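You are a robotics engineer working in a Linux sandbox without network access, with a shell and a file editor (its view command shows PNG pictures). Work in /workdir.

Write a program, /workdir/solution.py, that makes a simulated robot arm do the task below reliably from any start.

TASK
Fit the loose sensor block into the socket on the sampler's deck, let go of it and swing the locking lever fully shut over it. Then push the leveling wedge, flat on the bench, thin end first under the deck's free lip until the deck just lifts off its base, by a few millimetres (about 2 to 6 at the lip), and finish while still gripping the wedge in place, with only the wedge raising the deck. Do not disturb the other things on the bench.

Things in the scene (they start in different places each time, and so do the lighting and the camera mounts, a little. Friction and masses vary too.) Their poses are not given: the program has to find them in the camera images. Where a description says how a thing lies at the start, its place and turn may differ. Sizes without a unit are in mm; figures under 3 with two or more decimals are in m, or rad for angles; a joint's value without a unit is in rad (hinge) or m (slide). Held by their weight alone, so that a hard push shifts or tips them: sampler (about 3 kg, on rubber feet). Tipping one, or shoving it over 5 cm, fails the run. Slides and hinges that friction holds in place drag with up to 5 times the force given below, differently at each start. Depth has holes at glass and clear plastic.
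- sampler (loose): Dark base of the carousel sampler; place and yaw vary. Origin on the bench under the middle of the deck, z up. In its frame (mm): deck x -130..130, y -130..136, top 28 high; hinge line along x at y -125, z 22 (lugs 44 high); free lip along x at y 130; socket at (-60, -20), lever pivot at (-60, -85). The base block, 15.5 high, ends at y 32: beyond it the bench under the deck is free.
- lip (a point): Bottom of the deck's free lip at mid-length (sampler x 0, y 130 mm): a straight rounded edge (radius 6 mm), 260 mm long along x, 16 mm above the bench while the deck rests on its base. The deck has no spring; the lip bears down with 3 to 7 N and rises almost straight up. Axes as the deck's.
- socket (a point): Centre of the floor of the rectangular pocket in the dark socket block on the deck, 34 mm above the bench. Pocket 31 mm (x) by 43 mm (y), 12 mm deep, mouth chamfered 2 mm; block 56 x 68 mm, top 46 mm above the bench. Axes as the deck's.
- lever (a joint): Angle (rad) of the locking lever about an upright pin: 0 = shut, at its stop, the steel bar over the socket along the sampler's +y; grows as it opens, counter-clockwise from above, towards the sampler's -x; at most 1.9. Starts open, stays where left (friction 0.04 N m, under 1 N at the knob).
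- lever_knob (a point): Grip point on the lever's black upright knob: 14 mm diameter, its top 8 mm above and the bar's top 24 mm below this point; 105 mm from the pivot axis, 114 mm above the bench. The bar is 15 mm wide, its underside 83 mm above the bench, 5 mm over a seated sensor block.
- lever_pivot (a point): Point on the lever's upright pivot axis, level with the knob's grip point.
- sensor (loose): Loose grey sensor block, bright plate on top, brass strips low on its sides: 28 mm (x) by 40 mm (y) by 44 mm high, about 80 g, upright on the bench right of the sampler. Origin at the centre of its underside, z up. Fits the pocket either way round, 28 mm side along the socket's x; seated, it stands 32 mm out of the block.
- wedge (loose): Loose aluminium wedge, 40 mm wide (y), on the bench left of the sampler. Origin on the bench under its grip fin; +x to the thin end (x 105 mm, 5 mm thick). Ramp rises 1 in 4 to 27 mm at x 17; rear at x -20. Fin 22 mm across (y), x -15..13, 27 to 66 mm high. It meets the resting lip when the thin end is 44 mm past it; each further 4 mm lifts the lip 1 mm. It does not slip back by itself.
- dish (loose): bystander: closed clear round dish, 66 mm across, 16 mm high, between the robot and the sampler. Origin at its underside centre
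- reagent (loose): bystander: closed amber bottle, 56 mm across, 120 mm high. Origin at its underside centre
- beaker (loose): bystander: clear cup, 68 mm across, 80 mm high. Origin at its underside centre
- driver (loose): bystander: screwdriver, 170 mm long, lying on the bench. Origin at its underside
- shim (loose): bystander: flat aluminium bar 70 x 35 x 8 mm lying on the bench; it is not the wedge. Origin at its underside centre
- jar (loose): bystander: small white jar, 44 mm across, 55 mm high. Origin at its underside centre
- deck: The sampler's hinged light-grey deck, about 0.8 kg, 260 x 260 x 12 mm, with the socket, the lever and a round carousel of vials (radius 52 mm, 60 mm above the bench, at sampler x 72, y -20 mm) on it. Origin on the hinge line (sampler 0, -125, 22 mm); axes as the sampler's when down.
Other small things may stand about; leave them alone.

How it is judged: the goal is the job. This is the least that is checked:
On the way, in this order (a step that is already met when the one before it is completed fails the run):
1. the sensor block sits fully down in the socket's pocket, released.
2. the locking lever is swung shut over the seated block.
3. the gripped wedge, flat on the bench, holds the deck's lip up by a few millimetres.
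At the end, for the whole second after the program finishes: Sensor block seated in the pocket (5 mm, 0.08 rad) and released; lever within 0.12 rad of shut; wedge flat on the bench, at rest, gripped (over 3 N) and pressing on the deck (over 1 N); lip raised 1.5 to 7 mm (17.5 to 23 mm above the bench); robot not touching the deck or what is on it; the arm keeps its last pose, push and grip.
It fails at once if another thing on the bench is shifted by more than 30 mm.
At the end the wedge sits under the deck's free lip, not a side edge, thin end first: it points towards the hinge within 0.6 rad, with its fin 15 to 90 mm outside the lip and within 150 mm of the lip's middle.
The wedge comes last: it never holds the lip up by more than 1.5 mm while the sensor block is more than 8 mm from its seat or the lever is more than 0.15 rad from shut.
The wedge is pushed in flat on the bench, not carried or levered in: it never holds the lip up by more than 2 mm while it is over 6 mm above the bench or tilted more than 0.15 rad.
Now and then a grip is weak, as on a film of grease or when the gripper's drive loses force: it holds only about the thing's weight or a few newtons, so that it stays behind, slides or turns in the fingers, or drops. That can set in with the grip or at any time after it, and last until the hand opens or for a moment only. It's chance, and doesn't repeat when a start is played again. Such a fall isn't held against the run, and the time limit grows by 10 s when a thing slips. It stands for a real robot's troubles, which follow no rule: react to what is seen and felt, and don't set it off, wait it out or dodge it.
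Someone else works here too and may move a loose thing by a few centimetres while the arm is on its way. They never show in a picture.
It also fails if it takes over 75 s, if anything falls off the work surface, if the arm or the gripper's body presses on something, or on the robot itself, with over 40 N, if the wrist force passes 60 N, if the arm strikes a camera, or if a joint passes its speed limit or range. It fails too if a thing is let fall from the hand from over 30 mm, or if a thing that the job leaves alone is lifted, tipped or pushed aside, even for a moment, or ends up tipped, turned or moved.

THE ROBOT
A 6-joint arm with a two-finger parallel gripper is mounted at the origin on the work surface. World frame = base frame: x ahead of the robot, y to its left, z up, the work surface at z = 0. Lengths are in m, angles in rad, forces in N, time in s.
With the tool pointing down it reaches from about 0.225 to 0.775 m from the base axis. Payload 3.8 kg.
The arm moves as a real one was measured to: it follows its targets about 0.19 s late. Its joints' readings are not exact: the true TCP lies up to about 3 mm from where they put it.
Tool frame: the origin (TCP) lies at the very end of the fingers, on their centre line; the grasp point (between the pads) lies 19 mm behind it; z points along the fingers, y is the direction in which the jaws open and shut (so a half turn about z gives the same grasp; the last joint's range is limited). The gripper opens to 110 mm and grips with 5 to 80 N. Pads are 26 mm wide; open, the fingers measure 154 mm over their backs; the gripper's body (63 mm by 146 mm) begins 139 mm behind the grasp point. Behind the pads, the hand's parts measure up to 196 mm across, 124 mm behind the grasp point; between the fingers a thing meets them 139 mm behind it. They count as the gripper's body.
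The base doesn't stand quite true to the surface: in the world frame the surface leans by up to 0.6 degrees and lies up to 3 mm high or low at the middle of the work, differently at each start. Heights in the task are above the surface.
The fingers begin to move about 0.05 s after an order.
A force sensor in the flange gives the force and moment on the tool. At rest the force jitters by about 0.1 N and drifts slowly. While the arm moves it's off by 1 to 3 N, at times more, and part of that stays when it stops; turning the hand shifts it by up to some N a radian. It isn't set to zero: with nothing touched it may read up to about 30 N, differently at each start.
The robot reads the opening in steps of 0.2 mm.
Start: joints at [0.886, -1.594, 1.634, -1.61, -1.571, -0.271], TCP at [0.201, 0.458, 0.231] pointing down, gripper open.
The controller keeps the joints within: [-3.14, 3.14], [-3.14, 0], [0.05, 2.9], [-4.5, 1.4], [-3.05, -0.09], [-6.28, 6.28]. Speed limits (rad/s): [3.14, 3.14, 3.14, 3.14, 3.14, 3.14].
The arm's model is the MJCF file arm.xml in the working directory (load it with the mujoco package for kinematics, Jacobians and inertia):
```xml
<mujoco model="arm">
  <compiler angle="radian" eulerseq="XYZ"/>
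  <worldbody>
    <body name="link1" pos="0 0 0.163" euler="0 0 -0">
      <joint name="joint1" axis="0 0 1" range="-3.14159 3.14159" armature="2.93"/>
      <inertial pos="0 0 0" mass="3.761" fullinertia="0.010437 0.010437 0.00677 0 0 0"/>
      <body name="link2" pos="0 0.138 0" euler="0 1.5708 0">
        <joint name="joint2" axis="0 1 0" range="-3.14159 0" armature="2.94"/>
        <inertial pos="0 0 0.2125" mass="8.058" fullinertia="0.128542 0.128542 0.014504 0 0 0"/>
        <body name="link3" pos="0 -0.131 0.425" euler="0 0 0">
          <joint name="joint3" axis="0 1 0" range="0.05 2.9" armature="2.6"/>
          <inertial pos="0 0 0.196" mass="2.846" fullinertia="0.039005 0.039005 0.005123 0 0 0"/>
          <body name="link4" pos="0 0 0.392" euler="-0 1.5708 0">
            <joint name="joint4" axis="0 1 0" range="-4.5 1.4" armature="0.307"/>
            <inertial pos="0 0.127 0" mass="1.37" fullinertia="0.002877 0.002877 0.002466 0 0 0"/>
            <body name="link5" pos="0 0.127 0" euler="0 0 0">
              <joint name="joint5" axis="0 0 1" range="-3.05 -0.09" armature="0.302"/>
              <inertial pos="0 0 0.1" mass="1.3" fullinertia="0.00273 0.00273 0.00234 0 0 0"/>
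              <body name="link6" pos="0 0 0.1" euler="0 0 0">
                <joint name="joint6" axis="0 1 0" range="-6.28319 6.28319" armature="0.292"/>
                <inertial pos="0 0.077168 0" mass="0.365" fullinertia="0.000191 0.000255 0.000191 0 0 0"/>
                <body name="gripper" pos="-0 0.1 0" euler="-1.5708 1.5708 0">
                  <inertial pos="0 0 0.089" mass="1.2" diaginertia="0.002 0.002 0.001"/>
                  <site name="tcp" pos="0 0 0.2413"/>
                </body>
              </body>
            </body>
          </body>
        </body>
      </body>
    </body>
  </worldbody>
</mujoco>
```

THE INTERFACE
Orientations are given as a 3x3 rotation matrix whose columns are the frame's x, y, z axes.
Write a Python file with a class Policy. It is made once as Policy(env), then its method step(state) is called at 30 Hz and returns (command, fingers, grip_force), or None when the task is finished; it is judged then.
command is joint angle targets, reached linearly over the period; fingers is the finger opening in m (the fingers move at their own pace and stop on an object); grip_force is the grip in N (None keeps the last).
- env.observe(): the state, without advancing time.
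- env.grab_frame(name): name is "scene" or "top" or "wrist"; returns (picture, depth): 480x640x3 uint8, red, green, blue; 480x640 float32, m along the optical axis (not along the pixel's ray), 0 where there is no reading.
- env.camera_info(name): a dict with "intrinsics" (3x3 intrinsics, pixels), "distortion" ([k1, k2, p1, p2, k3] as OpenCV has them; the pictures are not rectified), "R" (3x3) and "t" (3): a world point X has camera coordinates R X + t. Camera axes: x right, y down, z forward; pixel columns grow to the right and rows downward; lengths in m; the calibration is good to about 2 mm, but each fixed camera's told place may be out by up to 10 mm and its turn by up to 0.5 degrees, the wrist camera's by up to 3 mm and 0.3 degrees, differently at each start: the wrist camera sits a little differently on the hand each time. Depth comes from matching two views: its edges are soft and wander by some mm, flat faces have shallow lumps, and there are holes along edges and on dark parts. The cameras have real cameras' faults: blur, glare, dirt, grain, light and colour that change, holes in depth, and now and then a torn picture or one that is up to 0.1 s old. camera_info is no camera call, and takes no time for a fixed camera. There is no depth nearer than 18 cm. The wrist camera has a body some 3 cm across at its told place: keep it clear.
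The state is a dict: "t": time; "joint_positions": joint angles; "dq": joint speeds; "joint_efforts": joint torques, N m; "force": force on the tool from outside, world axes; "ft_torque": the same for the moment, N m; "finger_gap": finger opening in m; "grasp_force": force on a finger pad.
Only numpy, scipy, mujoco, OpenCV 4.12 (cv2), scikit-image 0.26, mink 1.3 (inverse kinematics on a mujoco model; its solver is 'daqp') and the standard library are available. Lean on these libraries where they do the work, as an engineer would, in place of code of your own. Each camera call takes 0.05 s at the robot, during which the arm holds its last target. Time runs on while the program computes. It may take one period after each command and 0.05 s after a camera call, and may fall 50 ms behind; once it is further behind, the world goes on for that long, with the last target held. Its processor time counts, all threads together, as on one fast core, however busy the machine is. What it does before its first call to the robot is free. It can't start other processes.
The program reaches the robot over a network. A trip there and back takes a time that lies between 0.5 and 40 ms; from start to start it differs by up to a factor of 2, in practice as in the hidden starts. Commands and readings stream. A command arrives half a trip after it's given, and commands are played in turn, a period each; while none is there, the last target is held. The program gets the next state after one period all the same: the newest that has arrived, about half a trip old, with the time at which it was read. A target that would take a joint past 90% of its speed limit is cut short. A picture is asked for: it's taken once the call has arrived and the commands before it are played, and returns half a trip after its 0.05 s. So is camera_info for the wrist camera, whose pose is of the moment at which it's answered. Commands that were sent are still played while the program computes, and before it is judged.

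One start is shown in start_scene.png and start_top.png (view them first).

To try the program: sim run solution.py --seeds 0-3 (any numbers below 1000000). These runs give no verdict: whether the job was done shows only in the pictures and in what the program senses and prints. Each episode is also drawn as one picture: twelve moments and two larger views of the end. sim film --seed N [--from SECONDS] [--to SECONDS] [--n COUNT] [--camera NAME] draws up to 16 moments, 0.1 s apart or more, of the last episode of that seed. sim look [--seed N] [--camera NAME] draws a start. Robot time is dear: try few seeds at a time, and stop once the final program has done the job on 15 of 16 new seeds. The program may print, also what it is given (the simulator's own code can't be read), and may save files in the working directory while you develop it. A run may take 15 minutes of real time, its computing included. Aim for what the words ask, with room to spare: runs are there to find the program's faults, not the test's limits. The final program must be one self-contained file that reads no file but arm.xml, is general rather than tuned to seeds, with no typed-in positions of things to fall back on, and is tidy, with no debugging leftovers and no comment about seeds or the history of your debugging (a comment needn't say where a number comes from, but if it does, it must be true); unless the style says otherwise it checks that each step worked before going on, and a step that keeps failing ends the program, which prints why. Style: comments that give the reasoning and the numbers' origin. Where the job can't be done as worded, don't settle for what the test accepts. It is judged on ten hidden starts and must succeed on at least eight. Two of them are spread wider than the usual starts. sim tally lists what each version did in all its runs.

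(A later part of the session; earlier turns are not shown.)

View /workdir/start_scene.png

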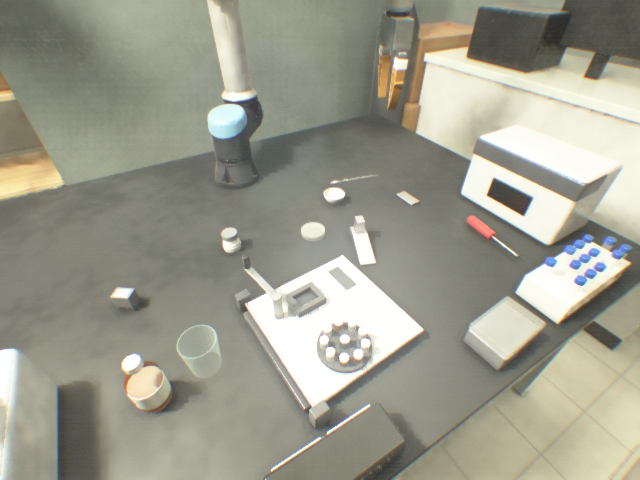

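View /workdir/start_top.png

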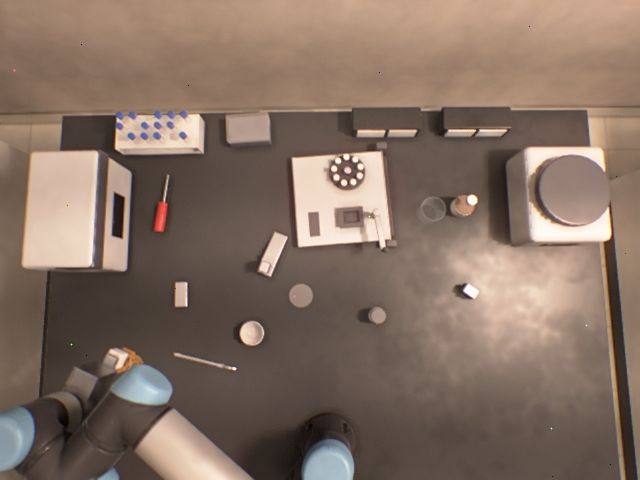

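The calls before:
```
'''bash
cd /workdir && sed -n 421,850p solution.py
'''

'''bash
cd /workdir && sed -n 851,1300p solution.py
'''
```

```text
        if score < GOOD_MATCH:
            far, _ = self.match(thing.rough, hand, pose - [0, 0, 0.006, 0, 0], (0.024, 0, 0.02, 0, 0.6), (0.003, 1, 0.002, 1, 0.05), 0.003)
            step = np.array([0.001, 0.001, 0.001, 1, thing.turn_step])
            far, far_score = self.match(thing.fine, hand, far, step * (6, 3, 3, 0, 3), step, 0.002)
            if far_score > score + 0.02:
                best, score = far, far_score
        best = self.level(thing, hand, best)
        best = self.snap_to_edges(thing, hand, best)
        return self.level(thing, hand, best), score

    def pitch_by_foot(self, block, held):
        """Correct a held block's pitch by where its foot stands out dark against the deck.

        Its top is too short for depth to give the pitch to better than about 0.03 rad, which is 1.3 mm at the foot.
        """
        length, width, _ = block.size
        across = np.arange(-20, 21) / 4  # mm
        # The foot's outline shows 0.7 mm inside the block, as measured in the pictures.
        foot = lattice((0.7 - length / 2, 0, 0), (5, width / 2 - 4, 0), (0.25, 1, 1)).reshape(len(across), -1, 3) * MM
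        u, v, _ = self.project(self.hand @ frame(*held), foot)
        fall = -np.gradient(cv2.remap(self.grey, u, v, cv2.INTER_LINEAR).mean(1), across)
        peak = (fall * np.exp(-(across / 4) ** 2)).argmax()
        if fall[peak] < 8 or abs(held[4]) > 0.2:  # lost in a shadow, or hidden under the top
            return held
        # A shadow can fool the outline, and lumps the depth; so they vote, along with "it hangs as it stood".
        pitch = np.median([held[4], held[4] - across[peak] * MM / block.top, 0.0])
        return pose_of(frame(*held) @ frame(z=block.top, pitch=pitch - held[4]) @ frame(z=-block.top))


class Clutter:
    """What stands on the bench, from the fixed cameras: points, and a height map for carrying things over."""
    CELL, CORNER, SHAPE = 0.005, np.array([-0.2, -1.0]), (260, 400)

    def __init__(self, top, scene):
        # The machines at the bench's ends are 0.2 m high, so anything higher is the arm: leave it and its smeared rim out.
        rows, columns = np.nonzero(top.depth > 0)
        arm = np.zeros(top.depth.shape, np.uint8)
        arm[rows, columns] = top.cloud(1)[:, 2] > 0.225
        pts = within(top.bench, top.cloud(1, cv2.dilate(arm, np.ones((11, 11))) == 0))
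        self.points = pts[(pts[:, 2] > 0.012) & (np.hypot(pts[:, 0], pts[:, 1]) > 0.15)]  # under 12 mm is the camera's noise
        # Glass leaves wide holes in depth. It may be anywhere along their rays that the scene camera can't see through.
        holes = cv2.morphologyEx((top.depth == 0).astype(np.uint8), cv2.MORPH_OPEN, np.ones((6, 6)))
        rays = top.rays(*np.nonzero(holes))
        heights = np.arange(0.016, 0.1, 0.016)[:, None, None]
        glass = top.eye + rays * (heights - top.eye[2]) / rays[:, 2:]
        glass = glass[:, np.hypot(glass[0, :, 0], glass[0, :, 1]) < 0.9][:, :30000]
        if glass.size:
            r, seen = scene.behind(np.eye(4), glass)
            glass = glass[~(seen & (r > 0.015))]
        self.unseen = glass.reshape(-1, 3)  # what the wrist camera's depth would miss too

    def glass(self, view):
        """The glass as a wrist view narrows it down: near where the top camera had it, and not seen through."""
        pts = (self.unseen[::3] + lattice((0, 0, 0), (0.01, 0.01, 0), (0.01, 0.01, 1))[:, None])[:, :30000]
        if not pts.size:
            return self.unseen
        r, seen = view.behind(view.bench, pts)
        return pts[~seen | (np.abs(r) < 0.003)]

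    def heights(self, xy, margin):
        pts = np.vstack([self.points, self.unseen])
        grid = np.zeros(self.SHAPE)
        np.maximum.at(grid, self.cells(pts), pts[:, 2])
        return ndimage.maximum_filter(grid, 2 * round(margin / self.CELL) + 1)[self.cells(xy)]

    def cells(self, xy):
        index = np.clip(np.rint((xy[..., :2] - self.CORNER) / self.CELL).astype(int), 0, np.array(self.SHAPE) - 1)
        return index[..., 0], index[..., 1]

    def forget(self, thing, pose):
        """Drop the points of a thing that is to be moved; 15 mm covers the top camera's blur."""
        low, high = thing.sole.min(0), thing.sole.max(0)
        local = within(frame(*pose), self.points) - (low + high) / 2
        self.points = self.points[box_distance(local, *(high - low)[:2] / 2) > 0.015]


# ---------------------------------------------------------------- moving

class Arm:
    """Holds the targets. Its motions are generators that yield once per control period."""

    def __init__(self, env):
        self.config = mink.Configuration(mujoco.MjModel.from_xml_path("arm.xml"))
        self.task = mink.FrameTask("tcp", "site", position_cost=1.0, orientation_cost=1.0, lm_damping=1.0)
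        self.state = env.observe()
        self.q = np.array(self.state["joint_positions"])
        self.pose = pose_of(self.hand())
        self.opening, self.grip = 0.11, 30.0
        self.held = None  # the thing in the fingers
        self.bias = np.array(self.state["force"])

    def hand(self):
        """The hand's frame by the joint readings."""
        self.config.update(np.asarray(self.state["joint_positions"]))
        return self.config.get_transform_frame_to_world("tcp", "site").as_matrix() @ FLIP

    def solve(self, pose, q, rounds):
        self.task.set_target(mink.SE3.from_matrix(frame(*pose) @ FLIP))
        self.config.update(q)
        for _ in range(rounds):
            self.config.integrate_inplace(mink.solve_ik(self.config, [self.task], 1.0, "daqp", 1e-8), 1.0)
        return self.config.q.copy()

    def aim(self, pose):
        self.pose = np.array(pose, float)
        self.q = self.solve(self.pose, self.q, 2)

    def unwound(self, pose):
        """The pose with its yaw reached the short way, unless the last joint would near its limit."""
        pose = np.array(pose, float)
        turn = wrap(pose[3] - self.pose[3])
        last_joint = self.q[5] - turn + np.arctan2(pose[1], pose[0]) - np.arctan2(self.pose[1], self.pose[0])
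        pose[3] = self.pose[3] + turn + (2 * np.pi * np.sign(last_joint) if abs(last_joint) > 5.5 else 0)
        return pose

    def line(self, pose):
        """The straight path to a pose, bent outwards where it would pass close to the base."""
        a, b = self.pose.copy(), self.unwound(pose)
        inner = min(0.3, np.hypot(*a[:2]), np.hypot(*b[:2]))

        def path(u):
            p = a + u * (b - a)
            p[:2] *= max(1.0, inner / np.hypot(*p[:2]))
            return p
        return path

    def follow(self, path, speed=0.7, accel=2.0, limit=None):
        """Run along path(0..1) with minimum jerk, whose peak speed is 1.875 and peak acceleration 5.8."""
        poses, qs = np.array([path(u) for u in np.linspace(0, 1, 9)]), [self.q]
        for p in poses[1:]:
            qs.append(self.solve(p, qs[-1], 3))
        length = np.linalg.norm(np.diff(poses[:, :3], axis=0), axis=1).sum()
        turn = np.abs(np.diff(qs, axis=0)).max() * 8
        # 2.3 rad/s is three quarters of the joints' limit.
        seconds = max(1.875 * length / speed, np.sqrt(5.8 * length / accel), 1.875 * turn / 2.3, np.sqrt(5.8 * turn / 10), 0.1)
        n = int(np.ceil(seconds / DT))
        for u in np.arange(1, n + 1) / n:
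            self.aim(path(u ** 3 * (10 - 15 * u + 6 * u * u)))
            yield
            if limit and np.linalg.norm(self.force()) > limit:
                self.halt()
                raise Retry("the hand met something on its way")

    def move(self, pose, **limits):
        yield from self.follow(self.line(pose), **limits)

    def move_z(self, z, **limits):
        yield from self.move([*self.pose[:2], z, *self.pose[3:]], **limits)

    def halt(self):
        """Pull the target back to where the hand is: it runs 0.19 s ahead."""
        self.aim(self.unwound(pose_of(self.hand())))

    def settle(self):
        for _ in range(25):
            if np.abs(self.state["joint_positions"] - self.q).max() < 0.001:
                break
            yield

    def tare(self):
        """Zero the force at rest: it reads an offset that shifts with every move."""
        yield from self.settle()
        forces = []
        for _ in range(3):
            yield
            forces.append(self.state["force"])
        self.bias = np.mean(forces, axis=0)

    def force(self):
        return self.state["force"] - self.bias

    def creep(self, direction, distance, speed, limit, coast=True):
        """Go straight at a steady speed; stop and return True if the force against it passes the limit."""
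        direction, start = np.asarray(direction, float), self.pose.copy()
        n = max(1, int(np.ceil(distance / speed / DT)))
        for i in range(1, n + (8 if coast else 0) + 1):  # the arm arrives some periods after its target
            self.aim(start + np.r_[direction * distance * min(1, i / n), 0, 0])
            yield
            if -self.force() @ direction > limit:
                self.aim(start + np.r_[direction * ((self.hand()[:3, 3] - start[:3]) @ direction), 0, 0])
                return True
        return False

    def fingers(self, opening):
        """Move the fingers and wait until they stop."""
        self.opening, self.held = opening, None
        gaps = []
        while len(gaps) < 7 or (np.ptp(gaps[-3:]) > 0.3 * MM and len(gaps) < 60):
            yield
            gaps.append(self.state["finger_gap"])

    def dropped(self):
        """The soft pads give up to 4 mm under the full force; a gap 7 mm too narrow is empty."""
        return self.held is not None and self.state["finger_gap"] < self.held.width - 7 * MM

    def grip_is_weak(self):
        """A sound grip reads within a few percent of the force ordered."""
        return self.state["grasp_force"] < 0.85 * self.grip


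# ---------------------------------------------------------------- the job

class Policy:
    def __init__(self, env):
        self.env = env
        self.sampler, self.lip = Sampler(), Lip()
        self.wedge, self.wedge_rear = Wedge(105), Wedge(36)  # pushed home, it is hidden from x = 39 on
        # The ways to grip the standing block, the best first: across its narrow side leaves more room at the socket.
        self.grips = [Block(40, 28, 44, shift) for shift in (0, -9, 9)] + [Block(28, 40, 44, shift) for shift in (0, -6, 6)]
        self.upright, self.lying = self.grips[0], [Block(44, 40, 28), Block(44, 28, 40)]
        self.camera_error = None  # of the wrist camera, across the jaws
        self.bench = self.clutter = self.sampler_pose = self.lever_angle = None  # as last seen
        self.block_places, self.wedge_places = [], []  # where to look for them, the likeliest first
        self.loose = None  # the opening that frees the thing last gripped
        self.lane = self.rest = None  # where along the lip the wedge goes in; the resting deck's height as measured
        self.arm = Arm(env)
        self.home = self.arm.pose.copy()
        self.job = self.run()

    def step(self, state):
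        arm = self.arm
        arm.state = state
        try:
            if arm.dropped():
                # Look for it under the hand first, then where the fingers will have hidden the bench.
                places = self.block_places if isinstance(arm.held, Block) else self.wedge_places
                under = pose_of(arm.hand() @ frame(*arm.held.in_hand)) * [1, 1, 0, 1, 0]
                places[:] = [under, under - [min(0.1, max(np.hypot(*under[:2]) - 0.35, 0)), 0, 0, 0, 0]]
                arm.held = None
                self.job.throw(Retry("it slipped out of the fingers"))
            else:
                if arm.held is not None and arm.grip_is_weak() and arm.grip < 80:
                    self.say("the grip is weakening: squeezing harder")
                    arm.grip = 80.0  # all the gripper has: it may be enough to keep hold
                next(self.job)
        except StopIteration:
            return None
        except Failure as why:
            self.say(f"giving up: {why}")
            return None
        return arm.q, arm.opening, arm.grip

    def say(self, text):
        print(f"{self.arm.state['t']:5.1f} s  {text}")

    def run(self):
        yield from self.persist("find the things", self.first_look)
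        yield from self.persist("seat the block", self.seat_block)
        yield from self.persist("shut the lever", self.shut_lever)
        yield from self.persist("look over the bench at the lip", self.choose_lane)
        yield from self.persist("wedge the deck", self.set_wedge)
        self.say("done")

    def persist(self, name, step, tries=10):
        for _ in range(tries):
            try:
                if self.arm.held is not None:
                    yield from self.put_down()
                return (yield from step())
            except Retry as why:
                self.say(f"{name}: {why}")
                reason = why
        raise Failure(f"could not {name} in {tries} tries; the last time, {reason}")

    # ------------------------------------------------------------ looking

    def fixed_view(self, name, count):
        frames = [self.env.grab_frame(name) for _ in range(count)]
        # The median cuts the grain and outvotes a torn frame.
        return View(frames[-1][0], np.median([depth for _, depth in frames], axis=0), self.env.camera_info(name))

    def wrist_view(self, sideways):
        return View(*self.env.grab_frame("wrist"), self.env.camera_info("wrist"), self.arm.hand(), sideways)

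    def look(self, measure):
        """measure(view) of a wrist view taken at rest. A picture may be torn, so a second gets its chance."""
        yield from self.arm.settle()
        if self.camera_error is None:  # the first look is taken with the fingers wide open
            self.camera_error = np.median([self.wrist_view(0.0).finger_offset() for _ in range(3)])
        for last in (False, True):
            yield
            try:
                view = self.wrist_view(self.camera_error)
                self.bench = view.bench
                return measure(view)
            except Retry:
                if last:
                    raise

    def world(self, pose):
        """A pose whose z is a height over the bench, in the world."""
        return np.r_[apply(self.bench, pose[:3]), pose[3:]]

    def on_sampler(self, x, y, z, yaw=0.0):
        return self.world(pose_of(frame(*self.sampler_pose) @ frame(x, y, z, yaw)))

    def from_sampler(self, pose):
        return pose_of(np.linalg.inv(frame(*self.sampler_pose)) @ frame(*pose))

    def off_sampler(self, points):
        """The points that are clear of the deck and of the hinge's lugs, which look like the block."""
        local = within(frame(*self.sampler_pose), points)
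        return points[(box_distance(local, 0.135, 0.14) > 0) & (box_distance(local - [0, HINGE_Y, 0], 0.165, 0.018) > 0)]

    def survey(self):
        """Find everything roughly, from the fixed cameras."""
        top = self.fixed_view("top", 3)
        self.bench, self.clutter = top.bench, Clutter(top, self.fixed_view("scene", 1))
        pts = self.clutter.points
        pts = pts[np.abs(np.hypot(pts[:, 0], pts[:, 1]) - 0.52) < 0.32]  # the arm's reach, and a little more
        found = top.search(self.sampler, pts, DECK_TOP, 0.006, 0.012)
        if not found or found[0][1] < GOOD_MATCH:
            raise Retry("the top camera does not show the sampler")
        self.sampler_pose = found[0][0]
        self.lever_angle, _ = self.find_lever(top, 0.008)
        # The thin black knob shows badly in depth, so enter it by its known place.
        knob = apply(frame(*self.sampler_pose) @ frame(*PIVOT, self.lever_angle), [[0, KNOB_RADIUS, 0.122]])
        self.clutter.points = np.vstack([self.clutter.points, knob])
        # From this far the jar looks much like the block, and blur lowers the fin: keep the runners-up too.
        pts = self.off_sampler(pts)
        pts = pts[np.hypot(pts[:, 0], pts[:, 1]) < 0.78]
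        self.wedge_places = [pose for pose, _ in top.search(self.wedge, pts, 0.058, 0.014, 0.006, count=2)]
        self.block_places = [pose for pose, _ in top.search(self.upright, pts, 0.043, 0.007, 0.005, count=3)
                             if len(self.off_sampler(pose[None, :3]))]

    def first_look(self):
        yield
        self.survey()

    def survey_again(self, side):
        """Take the arm out of the top camera's way, to the left (1) or the right (-1), and survey."""
        yield from self.travel(self.home[0], side * abs(self.home[1]), self.arm.pose[3], 0.04)
        yield from self.arm.move_z(0.25)  # over the height at which Clutter takes things for the arm
        yield from self.arm.settle()
        self.survey()

    def find_lever(self, view, tol):
        base = view.bench @ frame(*self.sampler_pose)
        pose, score = view.match(self.sampler.bar, base, [*PIVOT, 0.95, 0], (0, 0, 0, 1.1, 0), (1, 1, 1, 0.01, 1), tol)
        return pose[3], score

    def find_sampler(self, view, part):
        pose, score = view.locate(part, self.sampler_pose, 0.048, 0.15)
        if score < 0.65:  # the fingers hide much of it, and hidden points count half
            raise Retry("the sampler is not where it was")
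        self.sampler_pose = pose

    def held_pose(self, view, thing):
        held, score = view.between_jaws(thing)
        if score < 0.6:
            raise Retry("the camera does not show it in the fingers")
        return held

    # ------------------------------------------------------------ handling

    def clear_height(self, body, goal, under):
        """How high the hand must go to `goal` for the points `body` to pass `under` metres over the clutter."""
        path = self.arm.line(goal)
        swept = posed([path(u) * [1, 1, 0, 1, 1] for u in np.linspace(0, 1, 40)], body)
        return (self.clutter.heights(swept, 0.02) - swept[..., 2]).max() + under  # 20 mm aside covers the top camera's errors

    def travel(self, x, y, yaw, opening, pitch=0.0):
        """Take the empty hand up and over to a place, and set its fingers on the way."""
        arm = self.arm
        body = hand_points(max(opening, arm.opening))
        z = max(TRAVEL_Z, self.clear_height(body, [x, y, TRAVEL_Z, yaw, pitch], 0.01))
        if arm.pose[2] < z - 0.005:
            yield from arm.move_z(z)
        arm.opening = opening
        yield from arm.move([x, y, z, yaw, pitch])

    def hover(self, xy, yaw):
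        """Go to look down on a spot: 45 mm to the camera's side of the open fingers it is in plain view."""
        yield from self.travel(xy[0] + 0.045 * np.cos(yaw), xy[1] + 0.045 * np.sin(yaw), yaw, 0.11)

    def grasp_pose(self, thing, pose):
        return hand_for(self.world(pose), thing.in_hand)

    def finger_room(self, thing, pose, obstacles):
        """The least distance from the hand, shut on the thing, to anything else; negative if they overlap."""
        local = within(frame(*pose), obstacles)
        own = (box_distance(local, thing.sole[:, 0].max(), thing.width / 2) < 0.007) & (local[:, 2] < thing.top + 0.008)
        local = local[~own & (local[:, 2] > thing.tip - 0.005)]
        height = local[:, 2] - thing.tip
        body = height > 0.15  # the gripper's body, 63 by 146 mm, begins 158 mm over the fingertips
        half_x, half_y = np.where(body, 0.032, 0.014), np.where(body, 0.073, thing.width / 2 + finger_thickness(height))
        return box_distance(local + [thing.in_hand[0], 0, 0], half_x, half_y).min(initial=1.0)

    def take(self, thing, pose, play):
        """Grip a thing from above, coming down with `play` between it and each finger. Returns its pose."""
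        arm = self.arm
        self.loose = thing.width + 2 * play
        above = np.array([0, 0, thing.top - thing.tip + 0.008, 0, 0])
        target = self.grasp_pose(thing, pose)
        yield from self.travel(*target[:2], target[3], self.loose)
        yield from arm.move(target + above)

        def still_there(view):  # someone may have moved it since the last look
            seen, score = view.locate(thing, pose, 0.01, 4 * thing.turn_step)
            # Turning the hand turns the camera's error with it, which can make 9 mm.
            if score < GOOD_MATCH or np.linalg.norm(seen[:2] - pose[:2]) > 0.012:
                raise Retry("it is no longer where it was")
            return seen
        seen = yield from self.look(still_there)
        yield from arm.move(self.grasp_pose(thing, seen) + above)
        yield from arm.tare()
        # Slowly until the fingertips are past its top, where they might land on it.
        if ((yield from arm.creep(DOWN, 0.016, 0.03, 6, coast=False))
                or (yield from arm.creep(DOWN, above[2] - 0.016, 0.05, 6))):
            raise Retry("a finger landed on something")
        yield from self.close_on(thing)
        return seen

    def close_on(self, thing):
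        arm = self.arm
        arm.grip = thing.grip
        yield from arm.fingers(0.0)
        gap = arm.state["finger_gap"]
        if abs(gap - thing.width) > 0.005:  # the soft pads make it read about 2 mm less
            yield from arm.fingers(self.loose)
            raise Retry(f"the fingers shut on something {gap / MM:.0f} mm wide")
        arm.held = thing

    def regrip(self, thing, hand_pose):
        """Let go of a thing that stands on the bench, and grip it afresh."""
        yield from self.arm.fingers(self.loose)
        yield from self.arm.move(hand_pose, accel=0.5)
        yield from self.arm.settle()
        yield from self.close_on(thing)
```

```text
    def put_down(self, distance=0.12):
        """Lower what is held until it stands, and only then let go."""
        yield from self.arm.tare()
        yield from self.arm.creep(DOWN, min(distance, self.arm.pose[2] - self.world(self.arm.pose * [1, 1, 0, 0, 0])[2] - 0.006), 0.015, 3)
        yield from self.arm.fingers(self.loose)

    def lift_off(self, thing):
        """Lift a gripped thing a little and see that it comes along; if not, grip it afresh. Returns its pose in the hand."""
        arm = self.arm
        start = arm.pose.copy()
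        for _ in range(3):
            yield from arm.move_z(start[2] + 0.012, accel=0.5)
            held = yield from self.look(lambda view: self.held_pose(view, thing))
            if not arm.grip_is_weak() and held[2] > -thing.tip - 0.004 and abs(held[4]) < 0.08:
                return held
            self.say("the grip is weak: gripping afresh")
            yield from arm.move(start, accel=0.1)
            yield from arm.settle()
            yield from self.regrip(thing, start)
        raise Retry("it keeps sliding in the fingers")

    def carry(self, thing, held, goal):
        """Carry a thing to the hand pose `goal`, no higher than what stands in the way demands."""
        arm = self.arm
        body = np.vstack([apply(frame(*held), thing.sole), hand_points(thing.width)])
        z = max(self.clear_height(body, goal, 0.018), goal[2], arm.pose[2])  # 18 mm leaves room for the thing to sag
        yield from arm.move_z(z, accel=1.2)
        yield from arm.move([*goal[:2], z, *goal[3:]], speed=0.45, accel=1.2)
        if z > goal[2]:
            yield from arm.move(goal, accel=1.2)

    # ------------------------------------------------------------ the block

    def find_block(self):
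        """The block's shape as it rests, its pose, and the points of everything around it."""
        if not self.block_places:
            yield from self.survey_again(1)
        if not self.block_places:
            raise Retry("the top camera does not show the block")
        place = self.block_places.pop(0)
        yield from self.hover(place, -np.pi)

        def measure(view):
            pts = view.things()
            near = pts[np.hypot(*(pts[:, :2] - place[:2]).T) < 0.25]
            local = within(frame(*self.sampler_pose), near)
            on_bench, on_deck = self.off_sampler(near), near[box_distance(local, 0.13, 0.136) < 0]
            on_socket = near[box_distance(local - SOCKET, 0.028, 0.034) < 0]
            # It starts upright on the bench. After a fall it may rest on any face, on the deck or in the socket too.
            grounds = [(on_bench, 0.0), (on_deck, DECK_TOP), (on_socket, SOCKET[2]), (on_socket, SOCKET[2] + POCKET_DEPTH)]
            found = [(*view.locate(shape, pose, 0.005, 0.16), shape) for shape in [self.upright] + self.lying for points, z in grounds
                     for pose, _ in view.search(shape, points, z + shape.top, 0.003, 0.005, z, count=2)]
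            found = [f for f in found if f[0][2] > 0 or len(self.off_sampler(f[0][None, :3]))]
            pose, score, shape = max(found, key=lambda f: f[1], default=(None, 0.0, None))
            # The block scores about 0.9 and other things under 0.8; so may the block, if a finger half hides it.
            aside = score > GOOD_MATCH and np.hypot(*(pose[:2] - place[:2])) > 0.03
            if score < 0.82 and not aside:
                raise Retry("the wrist camera does not show the block")
            return shape, pose, score, np.vstack([pts, self.clutter.glass(view)])
        shape, pose, score, obstacles = yield from self.look(measure)
        self.block_places.insert(0, pose)
        if score < 0.82:
            raise Retry("something that may be the block needs a closer look")
        self.clutter.forget(self.upright, place)
        return shape, pose.copy(), obstacles

    def seat_block(self):
        shape, pose, obstacles = yield from self.find_block()
        if shape is not self.upright:
            pose = yield from self.upper_end(shape, pose)
            yield from self.stand_up(shape, pose, obstacles)
            raise Retry("it had fallen over; looking at it again")
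        if pose[2] != SOCKET[2]:  # unless it has dropped into the pocket
            block, pose, seat_yaw, room = self.choose_grip(pose, obstacles)
            yield from self.take(block, pose, np.clip(room / 2, 0.004, 0.01))
            held = yield from self.lift_off(block)
            yield from self.carry(block, held, self.lookout(block, seat_yaw))
            yield from self.insert(block, seat_yaw)
            self.block_places[:1] = [self.on_sampler(*SOCKET)]
            yield from self.arm.fingers(block.width + 0.01)
        yield from self.look_at_lever(self.check_seated)

    def choose_grip(self, pose, obstacles):
        """The first grip with 14 mm of room for the fingers, or else the one with the most."""
        options = []
        for block in self.grips:
            across = 0.0 if block.width < 0.03 else np.pi / 2
            seat_yaw = np.pi / 2 - across  # keeps the hand clear of the open lever
            # Of the two half turns, take the one on the way to the turn needed at the socket.
            midway = self.arm.pose[3] + wrap(self.sampler_pose[3] + seat_yaw - self.arm.pose[3]) / 2
            turned = np.r_[pose[:3], midway + wrap(pose[3] + across - midway, np.pi), 0]
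            options.append((block, turned, seat_yaw, self.finger_room(block, turned, obstacles)))
        return max(options, key=lambda option: min(option[3], 0.014))

    def upper_end(self, shape, pose):
        """The pose of a lying block, turned so that x points to its top: the brass strips are at the other end."""
        ends = patch(9, 19, -12, 12, 0, 2) * MM
        for side in (1, -1):
            if shape.width > shape.top:  # a face with strips is uppermost
                strips = ends + [0, 0, shape.top]
                yield from self.hover(pose, self.arm.pose[3])
            else:  # the strips are on its flanks: look from the side
                strips = ends[:, [0, 2, 1]] + [0, side * shape.width / 2, shape.top / 2]
                yaw = self.arm.pose[3] + wrap(pose[3] - self.arm.pose[3], np.pi)
                yield from self.hover(apply(frame(*pose), [0, side * 0.14, 0]), yaw)
            lead = yield from self.look(lambda view: view.warmth(view.bench @ frame(*pose), strips * [-1, 1, 1])
                                        - view.warmth(view.bench @ frame(*pose), strips))
            if abs(lead) > 0.025:
                return pose + [0, 0, 0, 0 if lead > 0 else np.pi, 0]
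        raise Retry("the picture does not show which end of the fallen block is its top")

    def tilt_room(self, poses, grip, gap):
        """The hand's poses for a thing at each of `poses`, and its least height over the clutter (-1 out of reach)."""
        hands = np.column_stack([posed(poses, [grip[:3]])[:, 0], poses[:, 3] + grip[3], np.full(len(poses), grip[4])])
        body = posed(hands, hand_points(gap)[hand_points(gap)[:, 2] > 0.03])  # finger_room looks after the tips
        under = self.clutter.heights(body, 0.01)
        room = np.where(under > 0, body[..., 2] - under, 1.0).min(1)
        # The wrist, 0.34 m up the hand, must stay clear of the arm's own base and within its reach.
        wrist = np.hypot(*posed(hands, [[0, 0, 0.34]])[:, 0, :2].T)
        return hands, np.where((wrist > 0.28) & (wrist < 0.75), room, -1.0)

    def stand_up(self, shape, pose, obstacles):
        """Grip a lying block with the hand leaning towards its top, swing it a quarter turn, and set it on the bench."""
        arm, gap = self.arm, shape.width + 0.024
        self.clutter.forget(shape, pose)
        play = np.clip(self.finger_room(shape, pose, obstacles) / 2, 0.006, 0.012)
        spots = lattice((*pose[:2], 0, 0, 0), (0.24, 0.24, 0, np.pi, 0), (0.03, 0.03, 1, np.pi / 6, 1))
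        spots = spots[(self.clutter.heights(spots, 0.06) == 0) & (np.abs(np.hypot(*spots[:, :2].T) - 0.5) < 0.18) & (spots[:, 0] > 0.25)]
        distance = np.hypot(*(spots[:, :2] - pose[:2]).T)
        # The hand's poses on the lying block. Its tips go 15 mm in from the two faces that the block
        # rests on in turn, so that their corners clear the bench.
        grips = [np.array([-0.007, 0, 0.015, yaw, lean * np.cos(yaw)]) for lean in (np.pi / 4, 0.6, 0.45) for yaw in (0, np.pi)]
        quarter_turn = frame(z=0.022, pitch=-np.pi / 2) @ frame(z=-shape.top / 2)
        plans = []
        for grip in grips:
            (pick,), (room,) = self.tilt_room(pose[None], grip, gap)
            puts, rooms = self.tilt_room(spots, pose_of(quarter_turn @ frame(*grip)), gap)
            # Short ways and small turns are quicker; an even lean keeps the hand's body highest.
            cost = distance + 0.1 * np.abs(wrap(puts[:, 3] - pick[3])) + 0.05 * abs(wrap(pick[3] - arm.pose[3])) - 0.2 * abs(grip[4])
            if room > 0 and (rooms > 0.02).any():
                best = np.where(rooms > 0.02, cost, np.inf).argmin()
                plans.append((cost[best], grip, self.world(pick), puts[best]))

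        if plans:
            _, grip, pick, put = min(plans, key=lambda plan: plan[0])
            held = pose_of(np.linalg.inv(frame(*grip)))
            self.loose = shape.width + 2 * play
            above = shape.top + 0.005  # the fingers' lower corners start just over the block
            yield from self.travel(*pick[:2], pick[3], self.loose, pick[4])
            yield from arm.move(pick + [0, 0, above, 0, 0])
            yield from arm.tare()
            if (yield from arm.creep(DOWN, above, 0.03, 6)) and arm.pose[2] > pick[2] + 0.004:
                raise Retry("a finger landed on something")
            yield from self.close_on(shape)
        else:  # no room to lean the hand here: move the block, as it lies, to where there is
            _, rooms = self.tilt_room(spots, grips[0], gap)
            if not (rooms > 0.02).any():
                raise Failure("there is no room to stand the fallen block up")
            spot = spots[np.where(rooms > 0.02, distance + 0.1 * np.abs(wrap(spots[:, 3] - pose[3])), np.inf).argmin()]
            half_turn = [0, 0, 0, np.pi * (np.cos(pose[3] - arm.pose[3]) < 0), 0]
            yield from self.take(shape, pose + half_turn, play)
            held, put = shape.in_hand, hand_for(spot + half_turn, shape.in_hand)
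        yield from self.carry(shape, held, self.world(put) + [0, 0, 0.01, 0, 0])
        self.block_places[:1] = [put]
        yield from self.put_down(0.018)

    def lookout(self, block, seat_yaw):
        """The hand with the block 60 mm short of the socket, which is then in plain view, and 10 mm higher than the carousel."""
        return self.on_sampler(*pose_of(frame(*SOCKET, seat_yaw) @ frame(0.06 - block.in_hand[0], 0, 0.036 + block.tip))[:4])

    def insert(self, block, seat_yaw):
        """Lower the held block into the pocket, which leaves 1.5 mm all round."""
        arm = self.arm

        def aim(view):
            self.find_sampler(view, self.sampler)
            floor = self.on_sampler(*SOCKET, seat_yaw)
            return floor, hand_for(floor, view.pitch_by_foot(block, self.held_pose(view, block)))

        def drift(view):
            # The last 60 mm go astray by about 1 mm sideways. The socket's flanks still show that; its far end is hidden.
            moved = apply(frame(*view.snap_to_edges(self.sampler, view.bench, self.sampler_pose)), SOCKET) - apply(frame(*self.sampler_pose), SOCKET)
            return np.r_[view.hand[:2, 1] * np.clip(moved @ view.hand[:3, 1], -0.002, 0.002), 0, 0, 0]

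        def depth(view):
            held = self.held_pose(view, block)
            return floor[2] + POCKET_DEPTH - (view.hand @ frame(*held))[2, 3], held
        for spread in (0.0015, 0.003):
            floor, seated = yield from self.look(aim)
            start = seated + [0, 0, POCKET_DEPTH + 0.004, 0, 0]
            yield from arm.move([*start[:2], max(arm.pose[2], start[2]), *start[3:]], accel=1.2)
            yield from arm.move(start, accel=1.2)
            start += yield from self.look(drift)
            # Friction holds the block on the chamfer, so pushing harder is no help: tap at places around the first.
            for x, y in ((0, 0), (-1, 1), (-1, -1), (1, 1), (1, -1)):
                yield from arm.move(start + np.r_[frame(*start)[:2, :2] @ (x * spread, y * spread), 0, 0, 0], accel=1.2)
                yield from arm.tare()
                # At 10 mm/s the arm's lag adds about 10 N to the limit.
                yield from arm.creep(DOWN, POCKET_DEPTH + 0.007, 0.01, 5)
                inside, held = yield from self.look(depth)
                if inside > 0.005:  # well past the chamfer: the pocket holds it upright, and it drops any way that is left
                    return
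                self.say("the block stopped on the socket's rim")  # where it would topple if let go
                yield from arm.move_z(start[2], accel=1.2)
                weak = arm.grip_is_weak() or held[2] > 0.003 - block.tip
                if weak:
                    break
            lookout = self.lookout(block, seat_yaw)
            yield from arm.move_z(lookout[2], accel=1.2)
            yield from arm.move(lookout, accel=1.2)
            if weak:
                self.block_places[:1] = [lookout]
                raise Retry("it has ridden up in a weak grip")  # so it is set down on the deck and gripped afresh
        raise Failure("the block will not go into the socket")

    def check_seated(self, view):
        base = view.bench @ frame(*self.sampler_pose)
        pose, score = view.match(self.upright.fine, base, [*SOCKET, np.pi / 2, 0], (0.004, 0.004, 0.012, 0, 0), (0.001,) * 5, 0.002)
        if score < GOOD_MATCH or pose[2] > SOCKET[2] + 0.003:
            raise Retry("the released block is not down in the pocket")
        self.say(f"the block is seated: its foot is {(pose[2] - SOCKET[2]) / MM:.1f} mm over the pocket's floor")

    # ------------------------------------------------------------ the lever

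    def at_knob(self, angle, z):
        """The hand around the knob with its jaws along the knob's travel, the camera over the bar."""
        x, y, _ = apply(frame(*PIVOT, angle), [0, KNOB_RADIUS, 0])
        return self.on_sampler(x, y, z, angle + np.pi / 2)

    def look_at_lever(self, check=None):
        x, y, _, yaw, _ = self.at_knob(self.lever_angle, 0)
        yield from self.travel(x, y, yaw, 0.04)

        def measure(view):
            self.find_sampler(view, self.sampler)
            angle, score = self.find_lever(view, 0.004)
            if score < GOOD_MATCH:
                raise Retry("the wrist camera does not show the lever")
            self.lever_angle = angle
            if check:
                check(view)
        yield from self.look(measure)

    def shut_lever(self):
        """Cage the knob without squeezing it: then an error in the arc's radius can't drag the sampler."""
        arm = self.arm
        if arm.pose[2] < TRAVEL_Z - 0.02:  # an earlier try ended at the knob
            yield from arm.fingers(0.04)
            yield from self.look_at_lever()
        z = 0.1  # 10 mm over the bar, 22 mm down the knob
        opened, nearly = self.lever_angle, 0.03
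        yield from arm.move(self.at_knob(opened, z + 0.03))
        yield from arm.tare()
        if (yield from arm.creep(DOWN, 0.03, 0.04, 6)):
            raise Retry("a finger landed on the knob")
        arm.opening = 0.02
        start = arm.pose[3]

        def swing(u):
            pose = self.at_knob(opened + u * (nearly - opened), z)
            pose[3] = start + u * (nearly - opened)
            return pose
        yield from arm.follow(swing, speed=0.2, limit=18)  # its friction is at most 2 N at the knob
        # Feel for the stop: the cage's play and the fingers' give leave it some 6 mm further on.
        yield from arm.tare()
        yield from arm.creep(frame(*self.sampler_pose)[:3, 0], 0.018, 0.01, 4)
        yield from arm.fingers(0.04)
        self.lever_angle = 0.0
        yield from self.look_at_lever()
        if self.lever_angle > 0.05:
            raise Retry(f"it is still {self.lever_angle:.2f} rad open")
        self.say(f"the lever is shut: {self.lever_angle:.3f} rad")

    # ------------------------------------------------------------ the wedge

    def choose_lane(self):
        """Choose where along the lip the wedge goes in: in the middle, unless something lies in the way."""
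        yield from self.hover(self.on_sampler(0, 0.235, 0), self.sampler_pose[3] + np.pi / 2)

        def measure(view):
            self.find_sampler(view, self.lip)
            self.rest = self.deck_height(view)
            pts = view.things()
            for pose, _ in view.search(self.wedge, self.off_sampler(pts), 0.066, 0.003, 0.005):
                pose, score = view.locate(self.wedge, pose, 0.005, 0.06)
                if score > GOOD_MATCH:
                    self.wedge_places.insert(0, pose)
            for pose in self.wedge_places[:1]:  # the wedge itself will not be in the way
                pts = pts[box_distance(within(frame(*pose), pts) - [0.0425, 0, 0], 0.0625, 0.02) > 0.015]
            return within(frame(*self.sampler_pose), np.vstack([pts, self.clutter.glass(view)]))
        local = yield from self.look(measure)
        local = local[local[:, 1] > LIP_Y + 0.02]
        lanes = np.arange(-9, 10) * 0.01
        room = np.array([box_distance(local - [x, 0.21, 0], 0.02, 0.065).min(initial=1.0) for x in lanes])
        reach = np.array([np.hypot(*self.on_sampler(x, 0.25, 0)[:2]) for x in lanes])
        best = (np.minimum(room, 0.03) - 0.05 * np.abs(lanes) - 0.3 * np.maximum(reach - 0.73, 0)).argmax()
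        self.lane = lanes[best]

    def wedge_part(self, pose):
        """The model of the wedge to match: only its rear if the deck hides its thin end."""
        nose = within(frame(*self.sampler_pose), apply(frame(*pose), [WEDGE_NOSE - 0.015, 0, 0]))
        return self.wedge_rear if box_distance(nose, 0.13, 0.136) < 0 else self.wedge

    def find_wedge(self):
        if not self.wedge_places:
            yield from self.survey_again(-1)
        if not self.wedge_places:
            raise Retry("the top camera does not show the wedge")
        place = self.wedge_places.pop(0)
        yield from self.hover(place, place[3] + np.pi)

        def measure(view):
            pts = view.things()
            near = self.off_sampler(pts[np.hypot(*(pts[:, :2] - place[:2]).T) < 0.25])
            for part in (self.wedge, self.wedge_rear):
                for pose, _ in view.search(part, near, 0.066, 0.003, 0.005):
                    pose, score = view.locate(part, pose, 0.005, 4 * part.turn_step)
                    if score > 0.76:
                        return pose
            raise Retry("the wrist camera does not show the wedge")
        pose = yield from self.look(measure)
        self.clutter.forget(self.wedge, place)
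        self.wedge_places.insert(0, pose)
        return pose

    def deck_height(self, view):
        """Height of the deck's top just behind the lip, over where it should rest, scaled to the lip."""
        y = 0.112
        local = within(view.bench @ frame(*self.sampler_pose), view.cloud(2))
        strip = local[(box_distance(local - [0, y, 0], 0.11, 0.01) < 0) & (np.abs(local[:, 2] - DECK_TOP) < 0.015), 2]
        if len(strip) < 50:
            raise Retry("the wrist camera does not show the deck")
        return (np.median(strip) - DECK_TOP) * (LIP_Y - HINGE_Y) / (y - HINGE_Y)

    def set_wedge(self):
        pose = yield from self.find_wedge()
        pose = yield from self.take(self.wedge_part(pose), pose, 0.01)
        x, y, _, yaw, _ = self.from_sampler(pose)
        lined_up = abs(wrap(yaw + np.pi / 2)) < 0.15 and abs(x) < 0.1 and 0 < y - LIP_Y < WEDGE_NOSE + 0.03
        if not lined_up:
            yield from self.bring_wedge(pose)
        yield from self.push_wedge()

    def bring_wedge(self, pose):
        """Set the gripped wedge down in its lane, with the thin end 12 mm outside the deck's edge."""
        arm, wedge = self.arm, self.wedge
        # If its thin end lies under the deck, draw it out before lifting it.
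        nose, back = np.array([[WEDGE_NOSE, y, 0] for y in (-0.02, 0, 0.02)]), 0.0
        while box_distance(apply(frame(*self.from_sampler(pose)), nose - [back, 0, 0]), 0.13, 0.136).min() < 0.008:
            back += 0.005
        if back:
            yield from arm.creep(-frame(*pose)[:3, 0], back, 0.04, 18)
        held = yield from self.lift_off(wedge)

        def over_lane(held, height):
            return hand_for(self.on_sampler(self.lane, 0.148 + WEDGE_NOSE, height, -np.pi / 2), held)

        def measure(view):
            self.find_sampler(view, self.lip)
            self.rest = self.deck_height(view)
            return self.held_pose(view, wedge)
        yield from self.carry(wedge, held, over_lane(held, 0.02))
        held = yield from self.look(measure)
        if abs(held[4]) > 0.15:  # it hangs nose down: the bench will turn it back
            held = wedge.in_hand
        yield from arm.move(over_lane(held, 0.005), accel=1.2)
        yield from arm.tare()
        yield from arm.creep(DOWN, 0.01, 0.008, 3)

    def push_wedge(self):
        arm = self.arm

        def measure(view):
            expected = pose_of(view.hand @ frame(*self.wedge.in_hand))
            held = self.held_pose(view, self.wedge_part(expected))
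            return held, pose_of(np.linalg.inv(view.bench) @ view.hand @ frame(*held)), self.deck_height(view) - self.rest
        flat = False  # until it has been let go on the bench, only the camera can say
        for _ in range(8):
            held, pose, lift = yield from self.look(measure)
            by_place = (LIP_Y - (self.from_sampler(pose)[1] - WEDGE_NOSE) - WEDGE_MEETS) * WEDGE_SLOPE
            slipped = arm.grip_is_weak() or abs(held[0]) > 0.008 or abs(held[4]) > 0.06
            if slipped or pose[2] > (3 * MM if flat else 1.2 * MM):
                self.say("the wedge has slipped or is not flat: gripping afresh")
                yield from self.regrip(self.wedge, self.grasp_pose(self.wedge, pose * [1, 1, 0, 1, 0]))
                yield from arm.tare()
                flat = True
            elif abs(lift - LIFT) < 1.2 * MM:
                self.say(f"the lip is up by {lift / MM:.1f} mm ({by_place / MM:.1f} by the wedge's place); grip {arm.state['grasp_force']:.0f} N")
                return
            else:
                # Once the lip is up, its own height is the surest measure of how far there is to go.
                yield from self.slide((LIFT - (lift if lift > 1 * MM else by_place)) / WEDGE_SLOPE)
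        raise Retry("the lip will not come to its height")

    def slide(self, distance):
        """Slide the wedge along the bench towards the hinge. Stops early if the grip weakens."""
        arm = self.arm
        direction = -(self.bench @ frame(*self.sampler_pose))[:3, 1] * np.sign(distance)
        left = abs(distance)
        while left > 0 and not arm.grip_is_weak():
            advance = min(left, (0.04 if left > 0.02 else 0.02) * DT)  # slower while it bears the lip
            ease = np.clip((arm.force()[2] - 6) * 0.01 * MM, 0, 0.1 * MM)  # up a little if it bears down hard
            arm.aim(arm.pose + np.r_[direction * advance + [0, 0, ease], 0, 0])
            left -= advance
            yield
            if np.hypot(*arm.force()[:2]) > 18:  # lifting the lip takes under 10 N
                arm.halt()
                raise Retry("the wedge is stuck")
```

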